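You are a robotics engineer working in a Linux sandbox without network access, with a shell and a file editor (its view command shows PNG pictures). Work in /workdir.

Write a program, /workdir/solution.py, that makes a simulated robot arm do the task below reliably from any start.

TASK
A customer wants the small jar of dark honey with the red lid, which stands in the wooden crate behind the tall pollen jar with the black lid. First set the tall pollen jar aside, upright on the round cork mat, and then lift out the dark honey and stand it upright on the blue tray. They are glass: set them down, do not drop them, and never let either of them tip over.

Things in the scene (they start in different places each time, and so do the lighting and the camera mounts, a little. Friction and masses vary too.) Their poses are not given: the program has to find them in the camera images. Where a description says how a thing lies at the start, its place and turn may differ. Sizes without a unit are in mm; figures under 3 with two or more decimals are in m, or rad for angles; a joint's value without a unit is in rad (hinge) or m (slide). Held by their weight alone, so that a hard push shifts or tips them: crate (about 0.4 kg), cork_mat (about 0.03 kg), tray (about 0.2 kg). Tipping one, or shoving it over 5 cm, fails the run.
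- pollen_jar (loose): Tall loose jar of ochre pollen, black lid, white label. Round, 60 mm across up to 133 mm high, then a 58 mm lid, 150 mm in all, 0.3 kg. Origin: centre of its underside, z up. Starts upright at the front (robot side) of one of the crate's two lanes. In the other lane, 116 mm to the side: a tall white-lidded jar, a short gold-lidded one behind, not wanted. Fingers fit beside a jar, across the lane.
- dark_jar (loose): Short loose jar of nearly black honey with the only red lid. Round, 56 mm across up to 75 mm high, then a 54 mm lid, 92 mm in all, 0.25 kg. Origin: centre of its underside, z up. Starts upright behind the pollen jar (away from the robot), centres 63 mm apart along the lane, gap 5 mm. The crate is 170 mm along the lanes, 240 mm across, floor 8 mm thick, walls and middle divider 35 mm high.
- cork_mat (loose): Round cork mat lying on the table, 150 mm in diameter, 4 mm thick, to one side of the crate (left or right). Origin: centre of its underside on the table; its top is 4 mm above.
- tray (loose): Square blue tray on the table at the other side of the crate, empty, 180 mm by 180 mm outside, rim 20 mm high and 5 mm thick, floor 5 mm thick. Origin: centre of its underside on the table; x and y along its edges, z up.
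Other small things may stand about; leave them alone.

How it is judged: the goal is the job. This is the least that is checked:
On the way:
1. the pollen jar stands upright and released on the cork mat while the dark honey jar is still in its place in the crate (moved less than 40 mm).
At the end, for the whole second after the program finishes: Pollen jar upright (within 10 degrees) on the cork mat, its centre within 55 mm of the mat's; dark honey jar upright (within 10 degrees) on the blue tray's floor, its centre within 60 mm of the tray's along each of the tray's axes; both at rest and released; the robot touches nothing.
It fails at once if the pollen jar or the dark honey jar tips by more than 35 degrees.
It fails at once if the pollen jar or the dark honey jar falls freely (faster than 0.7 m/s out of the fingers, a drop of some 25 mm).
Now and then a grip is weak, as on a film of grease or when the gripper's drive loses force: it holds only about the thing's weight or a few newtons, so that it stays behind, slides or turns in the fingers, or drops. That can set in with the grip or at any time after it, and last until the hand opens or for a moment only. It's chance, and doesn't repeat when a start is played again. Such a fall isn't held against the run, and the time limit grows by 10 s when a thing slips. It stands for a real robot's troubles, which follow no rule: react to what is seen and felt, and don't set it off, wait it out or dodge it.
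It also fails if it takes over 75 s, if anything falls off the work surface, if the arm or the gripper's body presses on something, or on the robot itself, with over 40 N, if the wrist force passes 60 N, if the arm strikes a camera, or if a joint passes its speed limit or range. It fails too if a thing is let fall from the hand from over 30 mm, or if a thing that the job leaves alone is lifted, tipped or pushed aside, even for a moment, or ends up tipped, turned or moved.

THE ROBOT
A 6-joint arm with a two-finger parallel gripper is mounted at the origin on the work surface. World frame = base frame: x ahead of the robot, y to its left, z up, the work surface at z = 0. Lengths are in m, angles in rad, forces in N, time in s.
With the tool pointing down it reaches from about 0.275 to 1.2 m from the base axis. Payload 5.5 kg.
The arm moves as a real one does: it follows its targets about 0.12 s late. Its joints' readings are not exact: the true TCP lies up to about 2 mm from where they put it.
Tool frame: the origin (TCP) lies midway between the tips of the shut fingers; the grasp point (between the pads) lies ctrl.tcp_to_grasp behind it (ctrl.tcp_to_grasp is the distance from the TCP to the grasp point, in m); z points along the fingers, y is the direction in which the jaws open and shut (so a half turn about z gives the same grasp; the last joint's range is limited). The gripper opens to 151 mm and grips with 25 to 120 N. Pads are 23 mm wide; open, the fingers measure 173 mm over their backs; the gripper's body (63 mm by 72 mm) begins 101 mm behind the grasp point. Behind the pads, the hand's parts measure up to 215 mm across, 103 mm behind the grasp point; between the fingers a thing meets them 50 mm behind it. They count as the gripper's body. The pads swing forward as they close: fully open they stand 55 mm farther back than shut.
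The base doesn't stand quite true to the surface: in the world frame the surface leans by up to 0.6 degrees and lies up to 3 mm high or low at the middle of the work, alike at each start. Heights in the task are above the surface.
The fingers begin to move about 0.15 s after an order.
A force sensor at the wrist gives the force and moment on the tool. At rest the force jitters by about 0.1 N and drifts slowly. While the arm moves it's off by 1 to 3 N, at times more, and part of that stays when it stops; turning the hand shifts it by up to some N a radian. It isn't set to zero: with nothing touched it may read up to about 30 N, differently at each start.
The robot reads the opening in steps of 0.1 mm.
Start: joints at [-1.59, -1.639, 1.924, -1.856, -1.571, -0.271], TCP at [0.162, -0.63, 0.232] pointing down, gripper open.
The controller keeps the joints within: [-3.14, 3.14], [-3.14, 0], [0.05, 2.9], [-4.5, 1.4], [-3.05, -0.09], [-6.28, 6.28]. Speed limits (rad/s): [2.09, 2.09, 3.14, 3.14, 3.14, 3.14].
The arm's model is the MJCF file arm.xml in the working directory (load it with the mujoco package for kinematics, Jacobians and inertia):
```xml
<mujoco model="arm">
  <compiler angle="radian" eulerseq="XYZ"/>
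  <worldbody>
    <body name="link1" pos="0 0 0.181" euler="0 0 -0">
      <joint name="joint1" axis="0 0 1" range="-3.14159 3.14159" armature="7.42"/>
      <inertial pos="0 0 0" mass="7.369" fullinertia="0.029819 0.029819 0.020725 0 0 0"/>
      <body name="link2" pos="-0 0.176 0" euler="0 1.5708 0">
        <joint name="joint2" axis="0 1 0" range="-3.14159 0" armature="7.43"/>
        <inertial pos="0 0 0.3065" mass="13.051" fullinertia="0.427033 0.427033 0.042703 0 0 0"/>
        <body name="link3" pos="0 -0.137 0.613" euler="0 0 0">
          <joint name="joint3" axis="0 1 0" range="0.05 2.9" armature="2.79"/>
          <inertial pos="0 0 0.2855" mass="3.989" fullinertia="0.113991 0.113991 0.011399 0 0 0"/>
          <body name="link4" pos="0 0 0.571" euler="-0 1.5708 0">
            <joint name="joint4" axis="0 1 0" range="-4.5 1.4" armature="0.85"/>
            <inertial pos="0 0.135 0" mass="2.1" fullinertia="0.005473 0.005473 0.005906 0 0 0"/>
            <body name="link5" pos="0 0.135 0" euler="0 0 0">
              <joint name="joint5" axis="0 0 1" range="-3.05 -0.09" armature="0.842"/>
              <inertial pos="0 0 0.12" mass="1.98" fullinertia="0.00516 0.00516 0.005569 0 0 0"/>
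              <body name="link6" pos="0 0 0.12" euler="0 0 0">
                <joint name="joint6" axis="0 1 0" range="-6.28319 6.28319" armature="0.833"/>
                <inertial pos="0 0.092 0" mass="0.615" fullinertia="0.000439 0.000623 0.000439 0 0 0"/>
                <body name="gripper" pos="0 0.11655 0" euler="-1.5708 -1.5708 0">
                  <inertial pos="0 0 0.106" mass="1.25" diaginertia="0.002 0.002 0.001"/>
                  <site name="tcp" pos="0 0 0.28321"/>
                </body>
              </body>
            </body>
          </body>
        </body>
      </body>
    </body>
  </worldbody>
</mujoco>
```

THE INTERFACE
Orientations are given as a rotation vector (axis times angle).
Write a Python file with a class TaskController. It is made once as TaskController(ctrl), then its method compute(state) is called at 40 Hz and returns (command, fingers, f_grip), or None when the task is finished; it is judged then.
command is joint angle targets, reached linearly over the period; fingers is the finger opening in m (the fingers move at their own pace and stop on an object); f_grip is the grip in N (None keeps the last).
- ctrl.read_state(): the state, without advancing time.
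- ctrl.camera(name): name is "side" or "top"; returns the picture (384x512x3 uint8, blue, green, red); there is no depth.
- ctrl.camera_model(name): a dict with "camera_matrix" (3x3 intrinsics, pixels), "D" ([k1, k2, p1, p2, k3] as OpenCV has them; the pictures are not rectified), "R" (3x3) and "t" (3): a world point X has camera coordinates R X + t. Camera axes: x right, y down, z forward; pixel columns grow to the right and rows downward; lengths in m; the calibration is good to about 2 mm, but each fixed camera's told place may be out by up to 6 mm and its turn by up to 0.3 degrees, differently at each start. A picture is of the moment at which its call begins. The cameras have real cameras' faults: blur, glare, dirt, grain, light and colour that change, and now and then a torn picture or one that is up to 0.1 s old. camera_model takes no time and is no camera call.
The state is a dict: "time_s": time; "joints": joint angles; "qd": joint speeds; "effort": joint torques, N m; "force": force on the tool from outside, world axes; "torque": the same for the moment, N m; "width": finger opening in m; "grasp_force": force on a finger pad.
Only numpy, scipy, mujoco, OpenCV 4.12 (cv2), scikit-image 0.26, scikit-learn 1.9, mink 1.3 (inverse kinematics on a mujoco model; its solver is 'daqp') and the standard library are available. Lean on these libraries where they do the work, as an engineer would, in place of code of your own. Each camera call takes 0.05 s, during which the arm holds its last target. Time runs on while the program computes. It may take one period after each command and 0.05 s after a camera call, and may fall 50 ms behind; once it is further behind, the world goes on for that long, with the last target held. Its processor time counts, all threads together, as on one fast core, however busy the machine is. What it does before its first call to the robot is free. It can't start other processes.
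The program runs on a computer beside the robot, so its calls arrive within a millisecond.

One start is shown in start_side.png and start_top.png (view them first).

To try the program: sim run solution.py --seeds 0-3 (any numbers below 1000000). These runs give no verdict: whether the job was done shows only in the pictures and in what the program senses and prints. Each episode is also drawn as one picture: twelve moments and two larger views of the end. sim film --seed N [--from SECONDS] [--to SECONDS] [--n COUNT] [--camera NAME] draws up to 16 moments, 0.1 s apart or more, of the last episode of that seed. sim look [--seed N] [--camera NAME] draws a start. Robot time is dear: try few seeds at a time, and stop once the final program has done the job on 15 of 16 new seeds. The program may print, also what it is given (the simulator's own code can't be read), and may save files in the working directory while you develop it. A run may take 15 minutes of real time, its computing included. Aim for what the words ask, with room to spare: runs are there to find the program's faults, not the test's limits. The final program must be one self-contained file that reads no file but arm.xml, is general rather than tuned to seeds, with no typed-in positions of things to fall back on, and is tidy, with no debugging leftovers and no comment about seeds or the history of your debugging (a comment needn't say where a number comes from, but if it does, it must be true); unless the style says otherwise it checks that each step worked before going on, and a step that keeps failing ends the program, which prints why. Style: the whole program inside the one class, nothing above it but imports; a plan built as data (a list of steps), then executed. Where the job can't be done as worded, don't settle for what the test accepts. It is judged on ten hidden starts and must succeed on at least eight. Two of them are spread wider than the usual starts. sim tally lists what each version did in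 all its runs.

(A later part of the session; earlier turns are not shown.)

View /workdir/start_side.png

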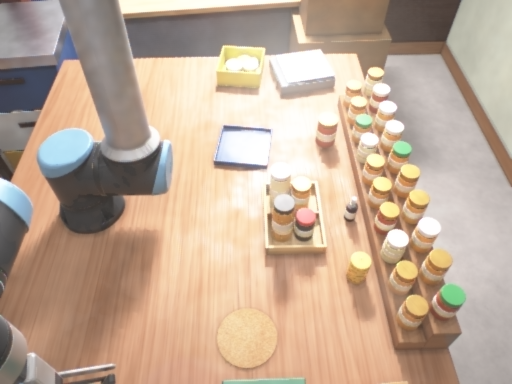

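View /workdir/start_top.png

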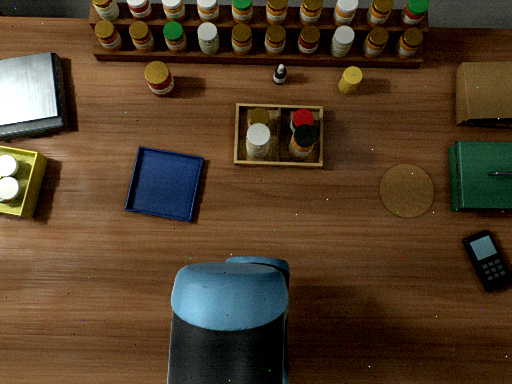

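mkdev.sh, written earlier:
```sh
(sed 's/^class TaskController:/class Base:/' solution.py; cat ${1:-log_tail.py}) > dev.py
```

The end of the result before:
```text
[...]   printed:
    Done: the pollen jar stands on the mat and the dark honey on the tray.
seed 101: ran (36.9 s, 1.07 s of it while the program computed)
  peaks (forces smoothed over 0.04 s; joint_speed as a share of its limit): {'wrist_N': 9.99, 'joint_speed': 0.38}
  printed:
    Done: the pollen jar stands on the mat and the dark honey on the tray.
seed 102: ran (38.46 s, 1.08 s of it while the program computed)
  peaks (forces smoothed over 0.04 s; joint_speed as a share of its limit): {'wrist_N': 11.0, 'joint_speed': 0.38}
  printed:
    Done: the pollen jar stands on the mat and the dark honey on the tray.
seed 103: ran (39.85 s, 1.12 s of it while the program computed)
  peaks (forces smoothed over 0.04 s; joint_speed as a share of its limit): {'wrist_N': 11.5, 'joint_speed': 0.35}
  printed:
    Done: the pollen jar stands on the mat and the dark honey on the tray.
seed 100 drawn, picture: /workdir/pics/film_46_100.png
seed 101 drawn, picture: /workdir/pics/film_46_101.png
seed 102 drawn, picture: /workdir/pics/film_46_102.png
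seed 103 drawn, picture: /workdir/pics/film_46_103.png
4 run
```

```bash
cd /workdir; for r in 104-107 108-111 112-115; do sim run solution.py --seeds $r | grep -v 'printed\|drawn'; done; cat > ends.py <<'E'
import cv2,glob,numpy as np,sys
for k,a in enumerate((100,108)):
    ims=[]
    for s in range(a,a+8):
        f=max(glob.glob(f'pics/film_*_{s}.png'),key=lambda f:int(f.split('_')[1]));im=cv2.imread(f)[675:]
        im=cv2.resize(im,None,fx=.83,fy=.83,interpolation=cv2.INTER_AREA);cv2.putText(im,str(s),(10,360),0,1,(0,255,255),2);ims.append(im)
    cv2.imwrite(f'e{k}.png',np.vstack([np.hstack(ims[i:i+2]) for i in range(0,8,2)]))
E
python ends.py
```

View /workdir/e0.png

View /workdir/e1.png

```text
seed 104: ran (37.13 s, 1.1 s of it while the program computed)
  peaks (forces smoothed over 0.04 s; joint_speed as a share of its limit): {'wrist_N': 11.31, 'joint_speed': 0.48}
    Done: the pollen jar stands on the mat and the dark honey on the tray.
seed 105: ran (38.3 s, 1.12 s of it while the program computed)
  peaks (forces smoothed over 0.04 s; joint_speed as a share of its limit): {'wrist_N': 11.26, 'joint_speed': 0.33}
    Done: the pollen jar stands on the mat and the dark honey on the tray.
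seed 106: ran (38.09 s, 1.14 s of it while the program computed)
  peaks (forces smoothed over 0.04 s; joint_speed as a share of its limit): {'wrist_N': 14.92, 'joint_speed': 0.45}
    Done: the pollen jar stands on the mat and the dark honey on the tray.
seed 107: ran (38.28 s, 1.18 s of it while the program computed)
  peaks (forces smoothed over 0.04 s; joint_speed as a share of its limit): {'wrist_N': 11.94, 'joint_speed': 0.34}
    Done: the pollen jar stands on the mat and the dark honey on the tray.
4 run
seed 108: ran (37.53 s, 1.15 s of it while the program computed)
  peaks (forces smoothed over 0.04 s; joint_speed as a share of its limit): {'wrist_N': 9.78, 'joint_speed': 0.31}
    Done: the pollen jar stands on the mat and the dark honey on the tray.
seed 109: ran (41.11 s, 1.16 s of it while the program computed)
  peaks (forces smoothed over 0.04 s; joint_speed as a share of its limit): {'wrist_N': 13.07, 'joint_speed': 0.42}
    7.2 s, check_grip (pollen jar): the grip is weak
    8.9 s, check_grip (pollen jar): the grip is weak
    Done: the pollen jar stands on the mat and the dark honey on the tray.
seed 110: ran (47.12 s, 1.29 s of it while the program computed)
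  peaks (forces smoothed over 0.04 s; joint_speed as a share of its limit): {'wrist_N': 10.07, 'joint_speed': 0.36}
    7.6 s, lift (pollen jar): the grip gave way
    10.8 s, confirm (pollen jar): it stands 416 mm from its goal
    Done: the pollen jar stands on the mat and the dark honey on the tray.
seed 111: ran (39.49 s, 1.12 s of it while the program computed)
  peaks (forces smoothed over 0.04 s; joint_speed as a share of its limit): {'wrist_N': 8.56, 'joint_speed': 0.34}
    Done: the pollen jar stands on the mat and the dark honey on the tray.
4 run
seed 112: ran (38.63 s, 1.16 s of it while the program computed)
  peaks (forces smoothed over 0.04 s; joint_speed as a share of its limit): {'wrist_N': 13.56, 'joint_speed': 0.46}
    Done: the pollen jar stands on the mat and the dark honey on the tray.
seed 113: ran (59.26 s, 1.58 s of it while the program computed)
  peaks (forces smoothed over 0.04 s; joint_speed as a share of its limit): {'wrist_N': 23.31, 'joint_speed': 0.44}
    8.6 s, lift (pollen jar): the grip gave way
    13.0 s, confirm (pollen jar): it stands 279 mm from its goal
    18.2 s, lift (pollen jar): the grip gave way
    21.5 s, confirm (pollen jar): it stands 280 mm from its goal
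    26.6 s, check_grip (pollen jar): the grip is weak
    Done: the pollen jar stands on the mat and the dark honey on the tray.
seed 114: ran (38.07 s, 1.17 s of it while the program computed)
  peaks (forces smoothed over 0.04 s; joint_speed as a share of its limit): {'wrist_N': 10.78, 'joint_speed': 0.38}
    Done: the pollen jar stands on the mat and the dark honey on the tray.
seed 115: ran (37.98 s, 1.16 s of it while the program computed)
  peaks (forces smoothed over 0.04 s; joint_speed as a share of its limit): {'wrist_N': 11.31, 'joint_speed': 0.38}
    Done: the pollen jar stands on the mat and the dark honey on the tray.
4 run
```

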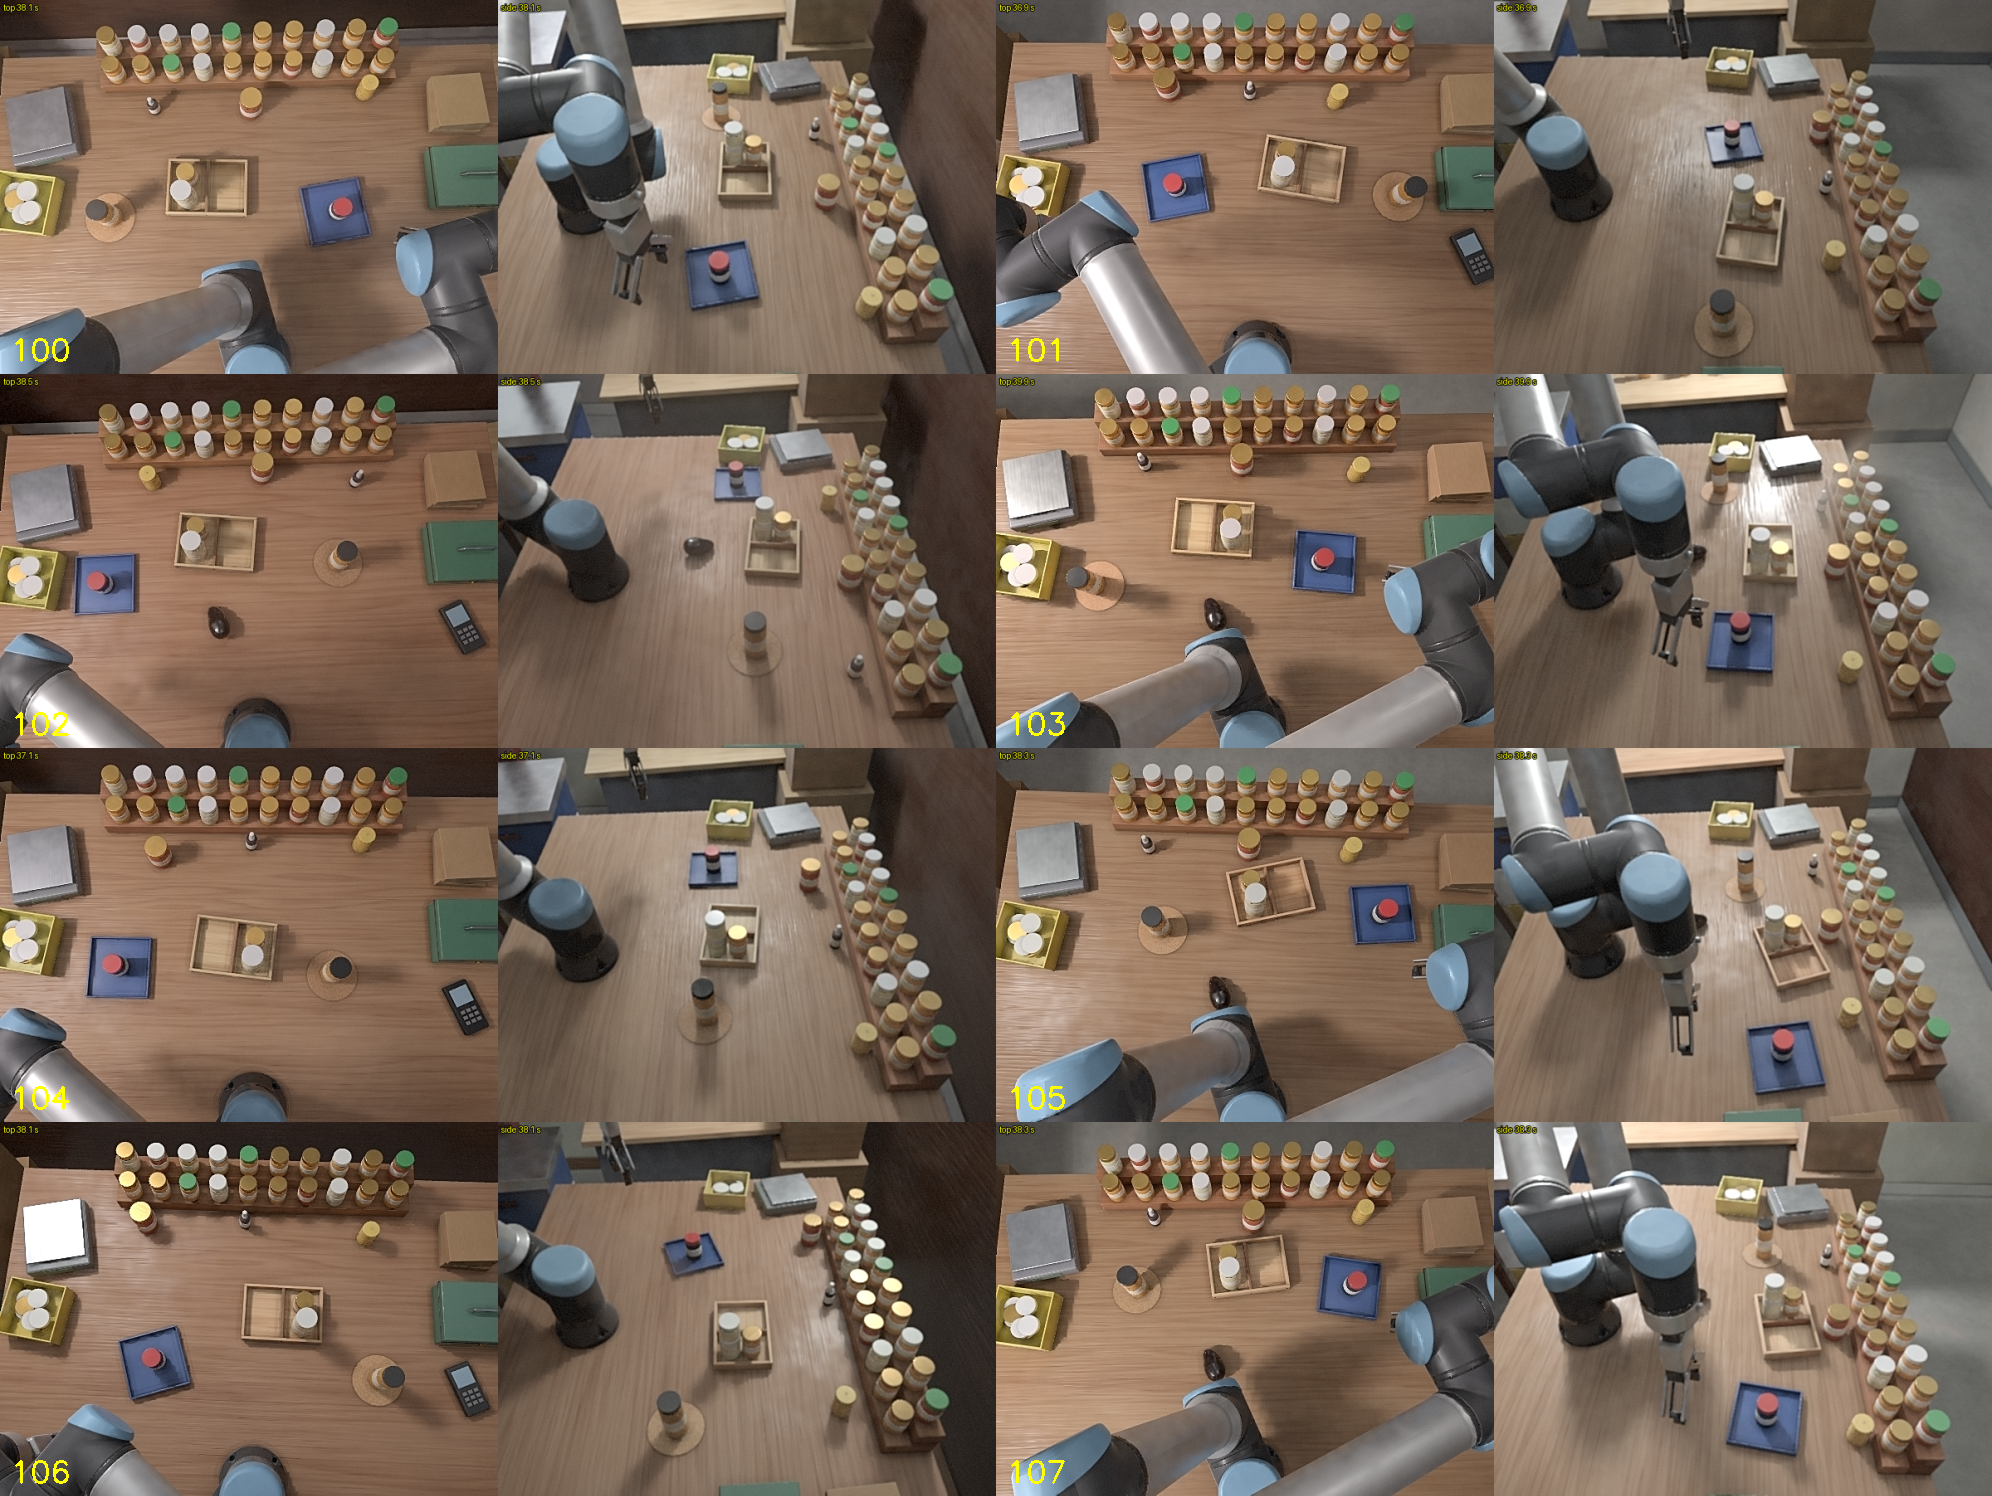

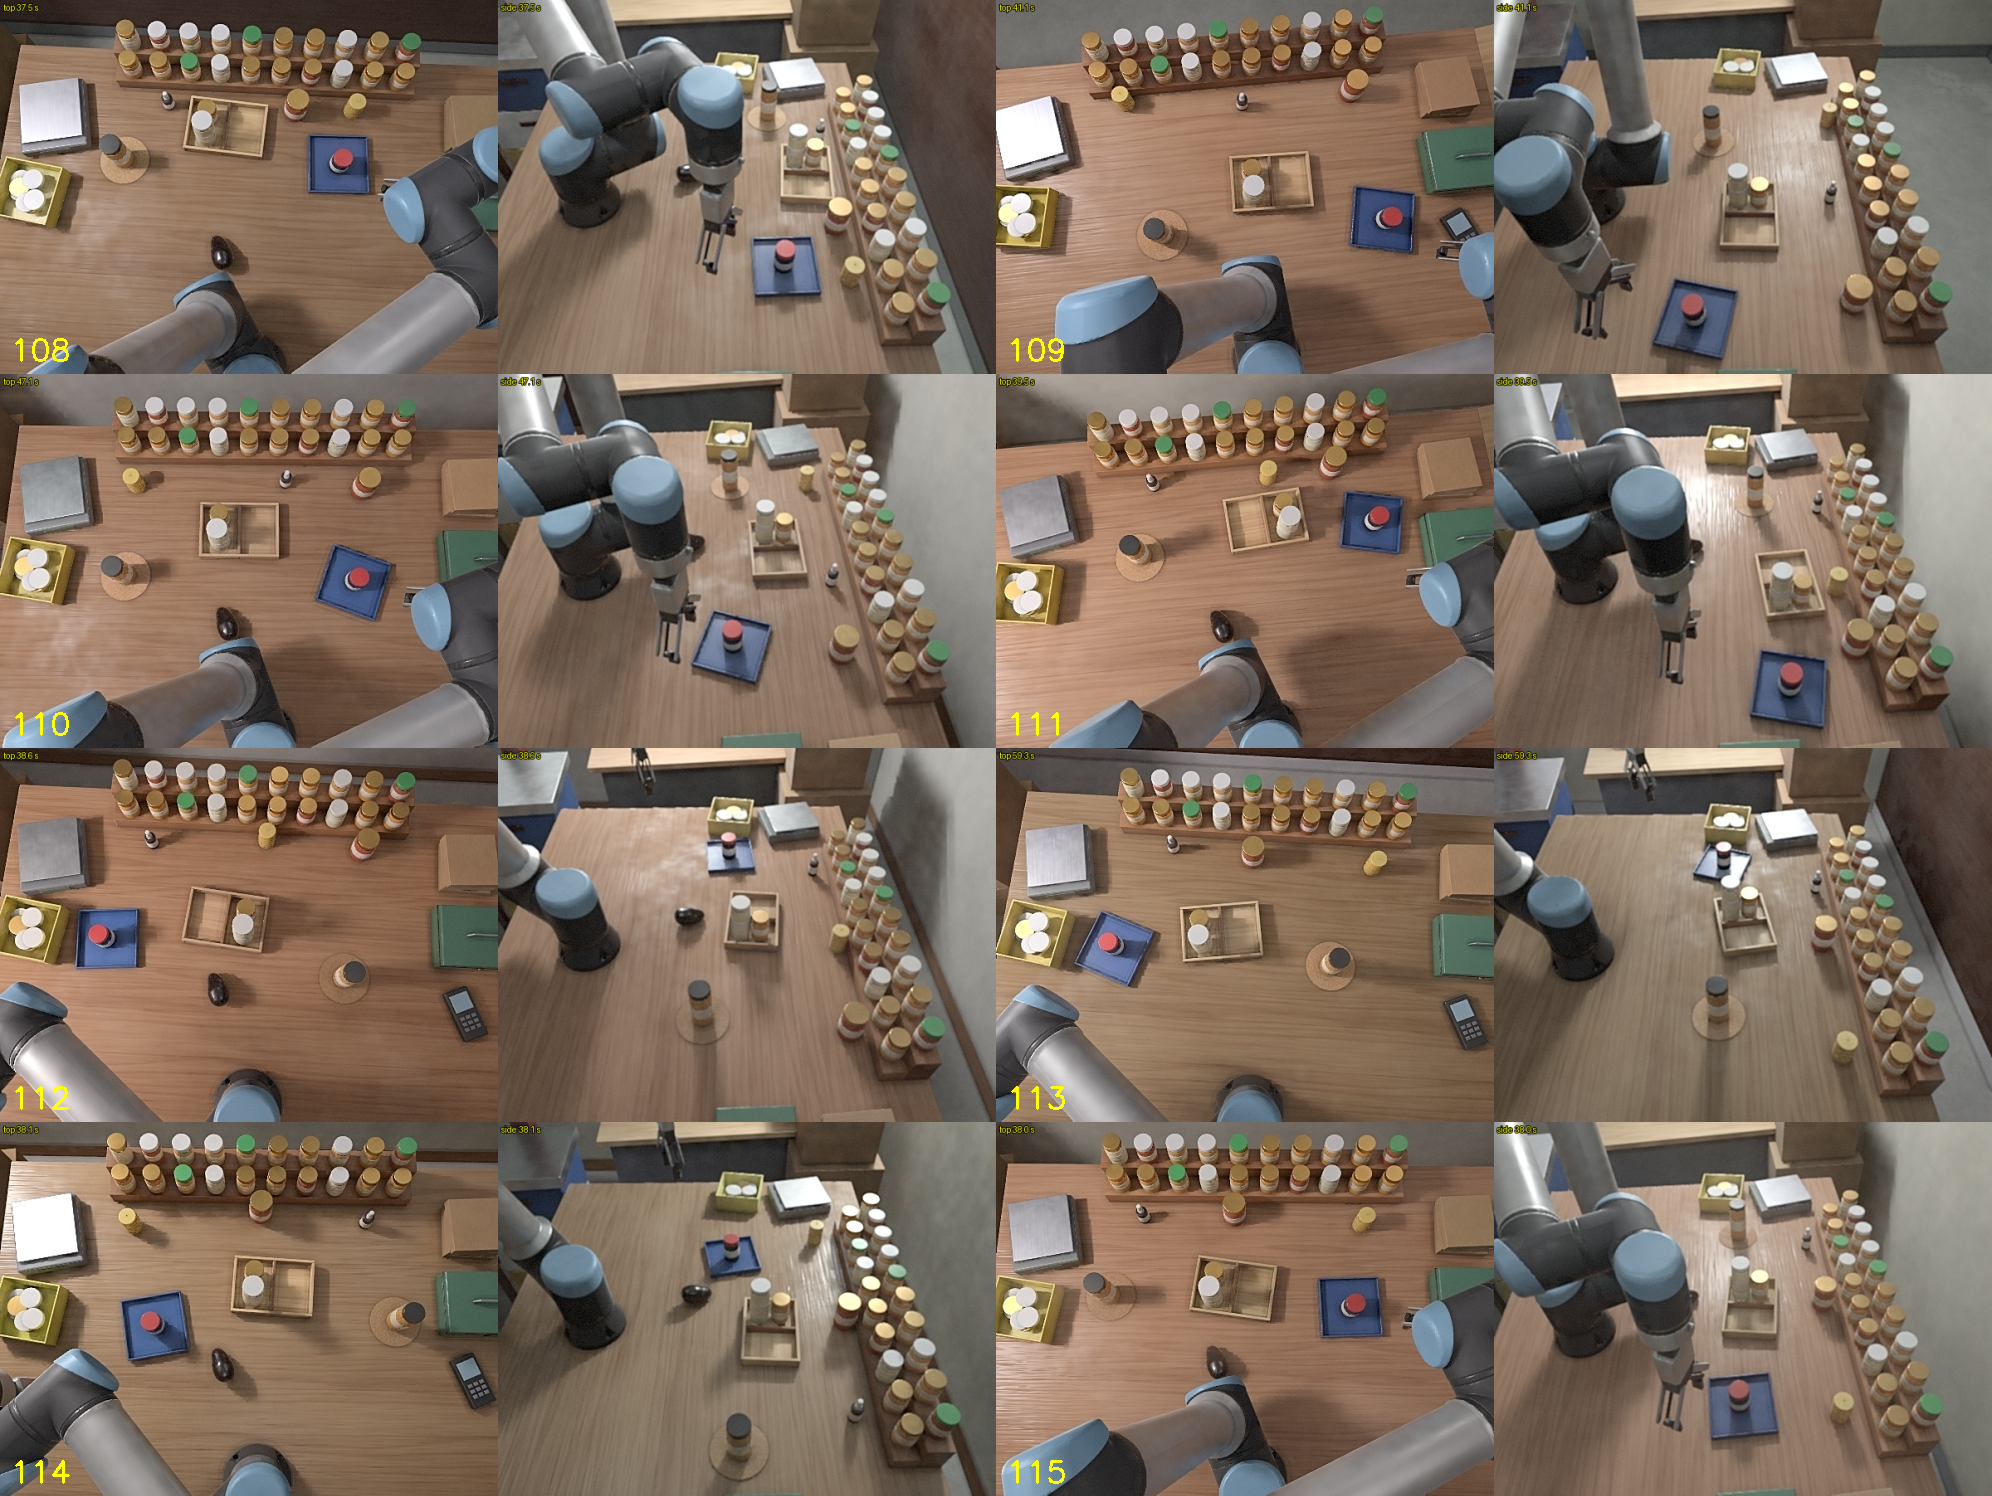

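```bash
cd /workdir; python - <<'E'
import cv2,glob,numpy as np
ims=[]
for s in range(100,116):
    im=cv2.imread(glob.glob(f'pics/film_*_{s}.png')[-1]);a=im[:225,:300];b=im[450:675,900:1200]
    d=np.clip(cv2.absdiff(a,b).astype(int)*4+a//4,0,255).astype(np.uint8)
    ims.append(cv2.resize(d[20:,70:],None,fx=2,fy=2))
cv2.imwrite('o.png',np.vstack([np.hstack(ims[i:i+4]) for i in range(0,16,4)]))
E
sim film --seed 113 --from 7.5 --to 22 --n 16; sim tally | tail -20; cp "$(ls -t pics/part* | head -1)" f.png
```

View /workdir/o.png

View /workdir/f.png

```text
picture: /workdir/pics/part_1_113.png
version 1, grab.py: 2 runs, on seeds 0-1; peak wrist force 0 N, highest fall 0 mm, largest shift of a thing to be left alone 0 mm
version 2, grab.py: 22 runs, on seeds 2-23; peak wrist force 0 N, highest fall 0 mm, largest shift of a thing to be left alone 0 mm
version 3, dev.py: 3 runs, on seeds 1-3; peak wrist force 61 N, highest fall 0 mm, largest shift of a thing to be left alone 282 mm
version 4, dev.py: 2 runs, on seeds 4-5; peak wrist force 13 N, highest fall 0 mm, largest shift of a thing to be left alone 0 mm
version 5, dev.py: 4 runs, on seeds 0-3; peak wrist force 15 N, highest fall 0 mm, largest shift of a thing to be left alone 0 mm
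version 6, dev.py: 4 runs, on seeds 4-7; peak wrist force 24 N, highest fall 30 mm, largest shift of a thing to be left alone 0 mm
version 7, dev.py: 5 runs, on seeds 11,13,17,20,22; peak wrist force 15 N, highest fall 0 mm, largest shift of a thing to be left alone 0 mm
version 8, solution.py as it stands: 16 runs, on seeds 100-115; peak wrist force 23 N, highest fall 0 mm, largest shift of a thing to be left alone 0 mm
```

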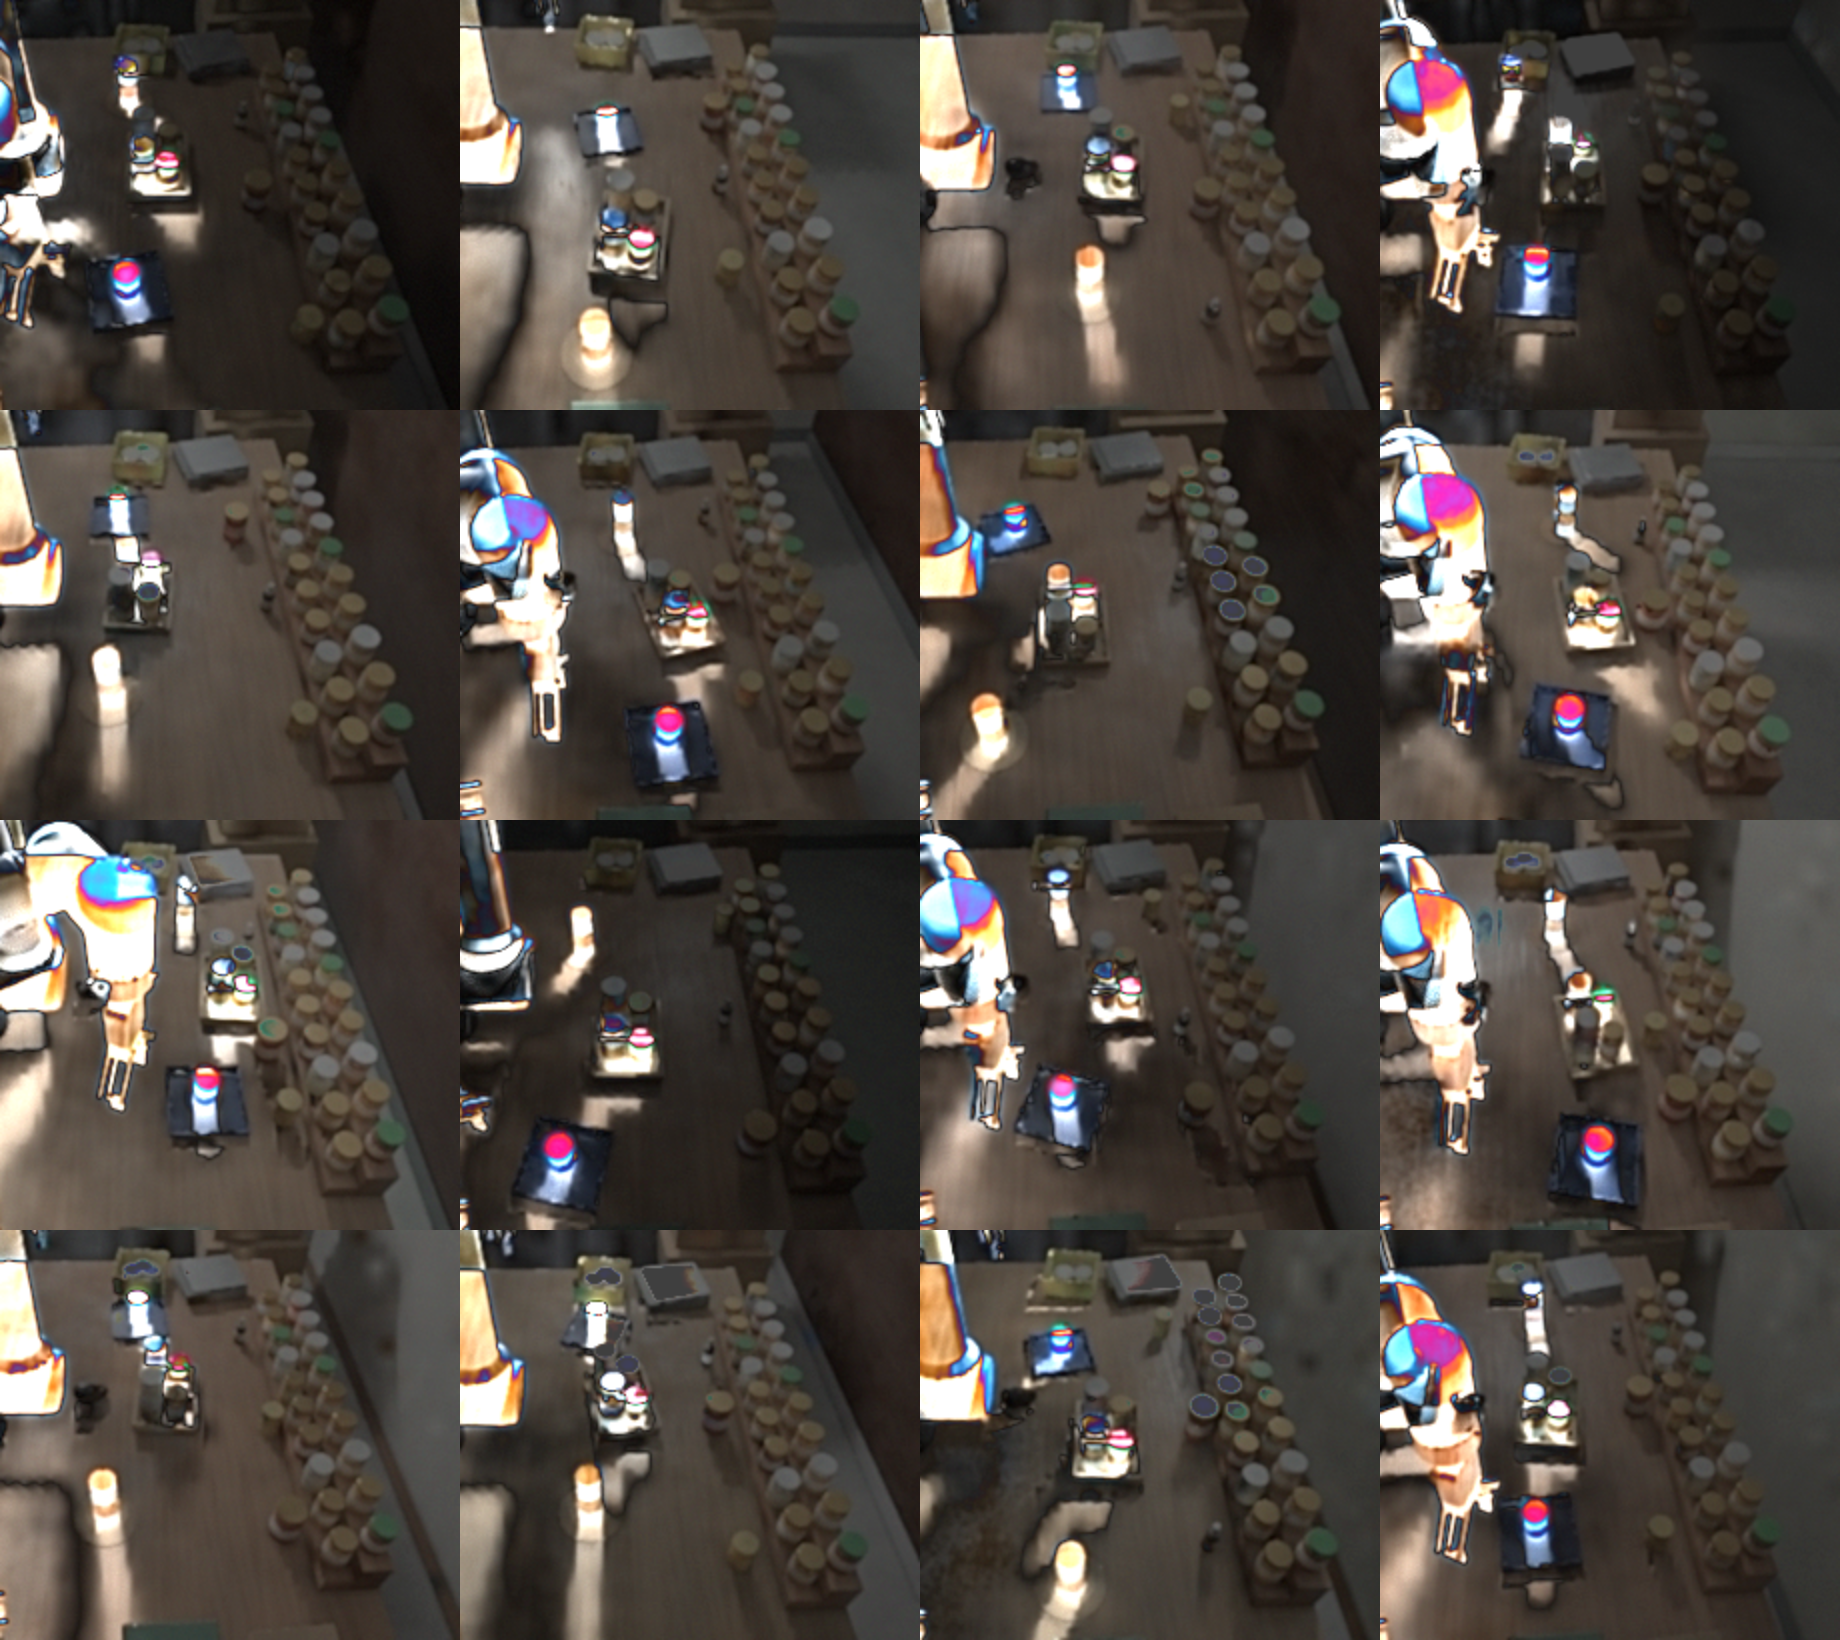

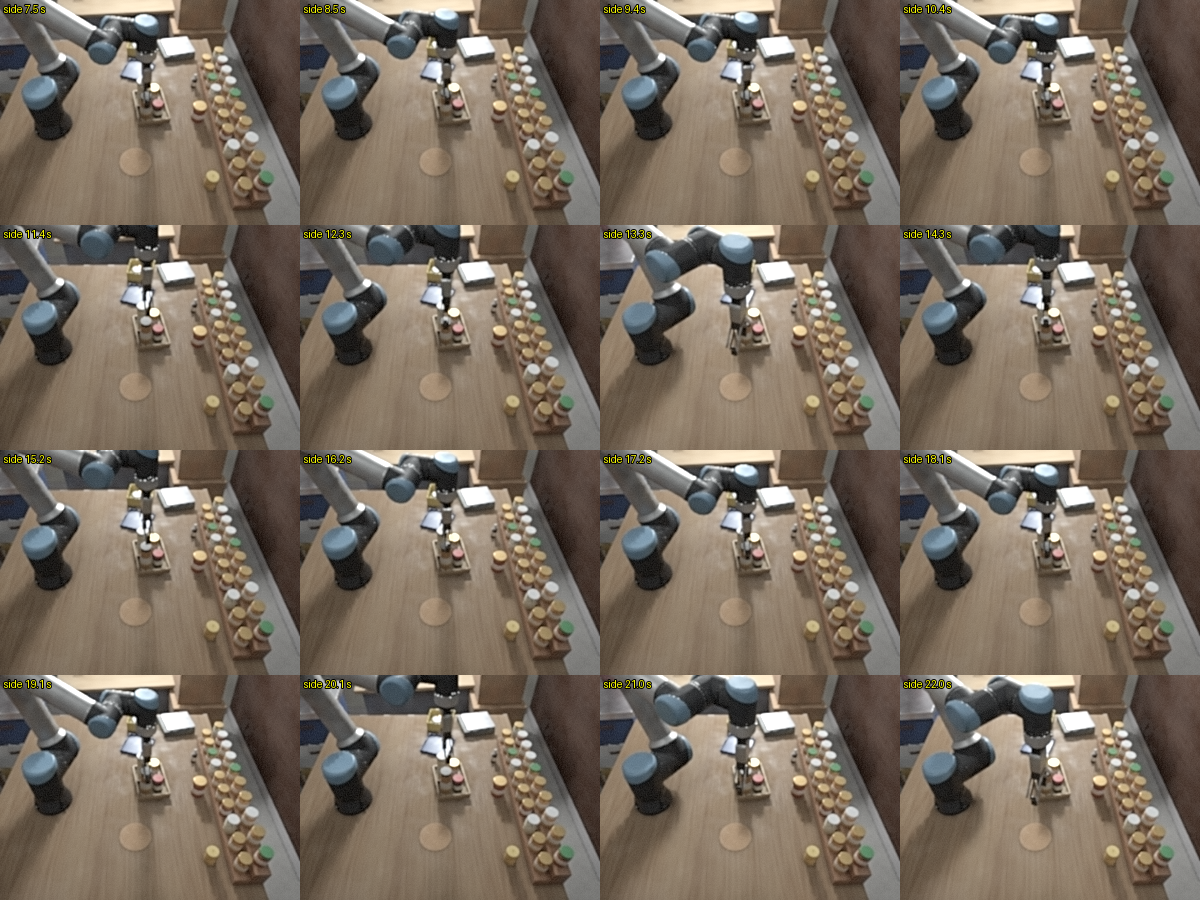

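```bash
cd /workdir; rm -rf data logs inj __pycache__ t[1-9].py v1.py dev.py grab.py mont.py zoom.py per.py plot.py lg.py ev.py ends.py *_tail.py mkdev.sh m[01].png z_*.png o.png p.png f.png e[01].png; ls; sim tally | tail -1
```

```text
arm.xml
pics
solution.py
start_side.png
start_top.png
version 8, solution.py as it stands: 16 runs, on seeds 100-115; peak wrist force 23 N, highest fall 0 mm, largest shift of a thing to be left alone 0 mm
```

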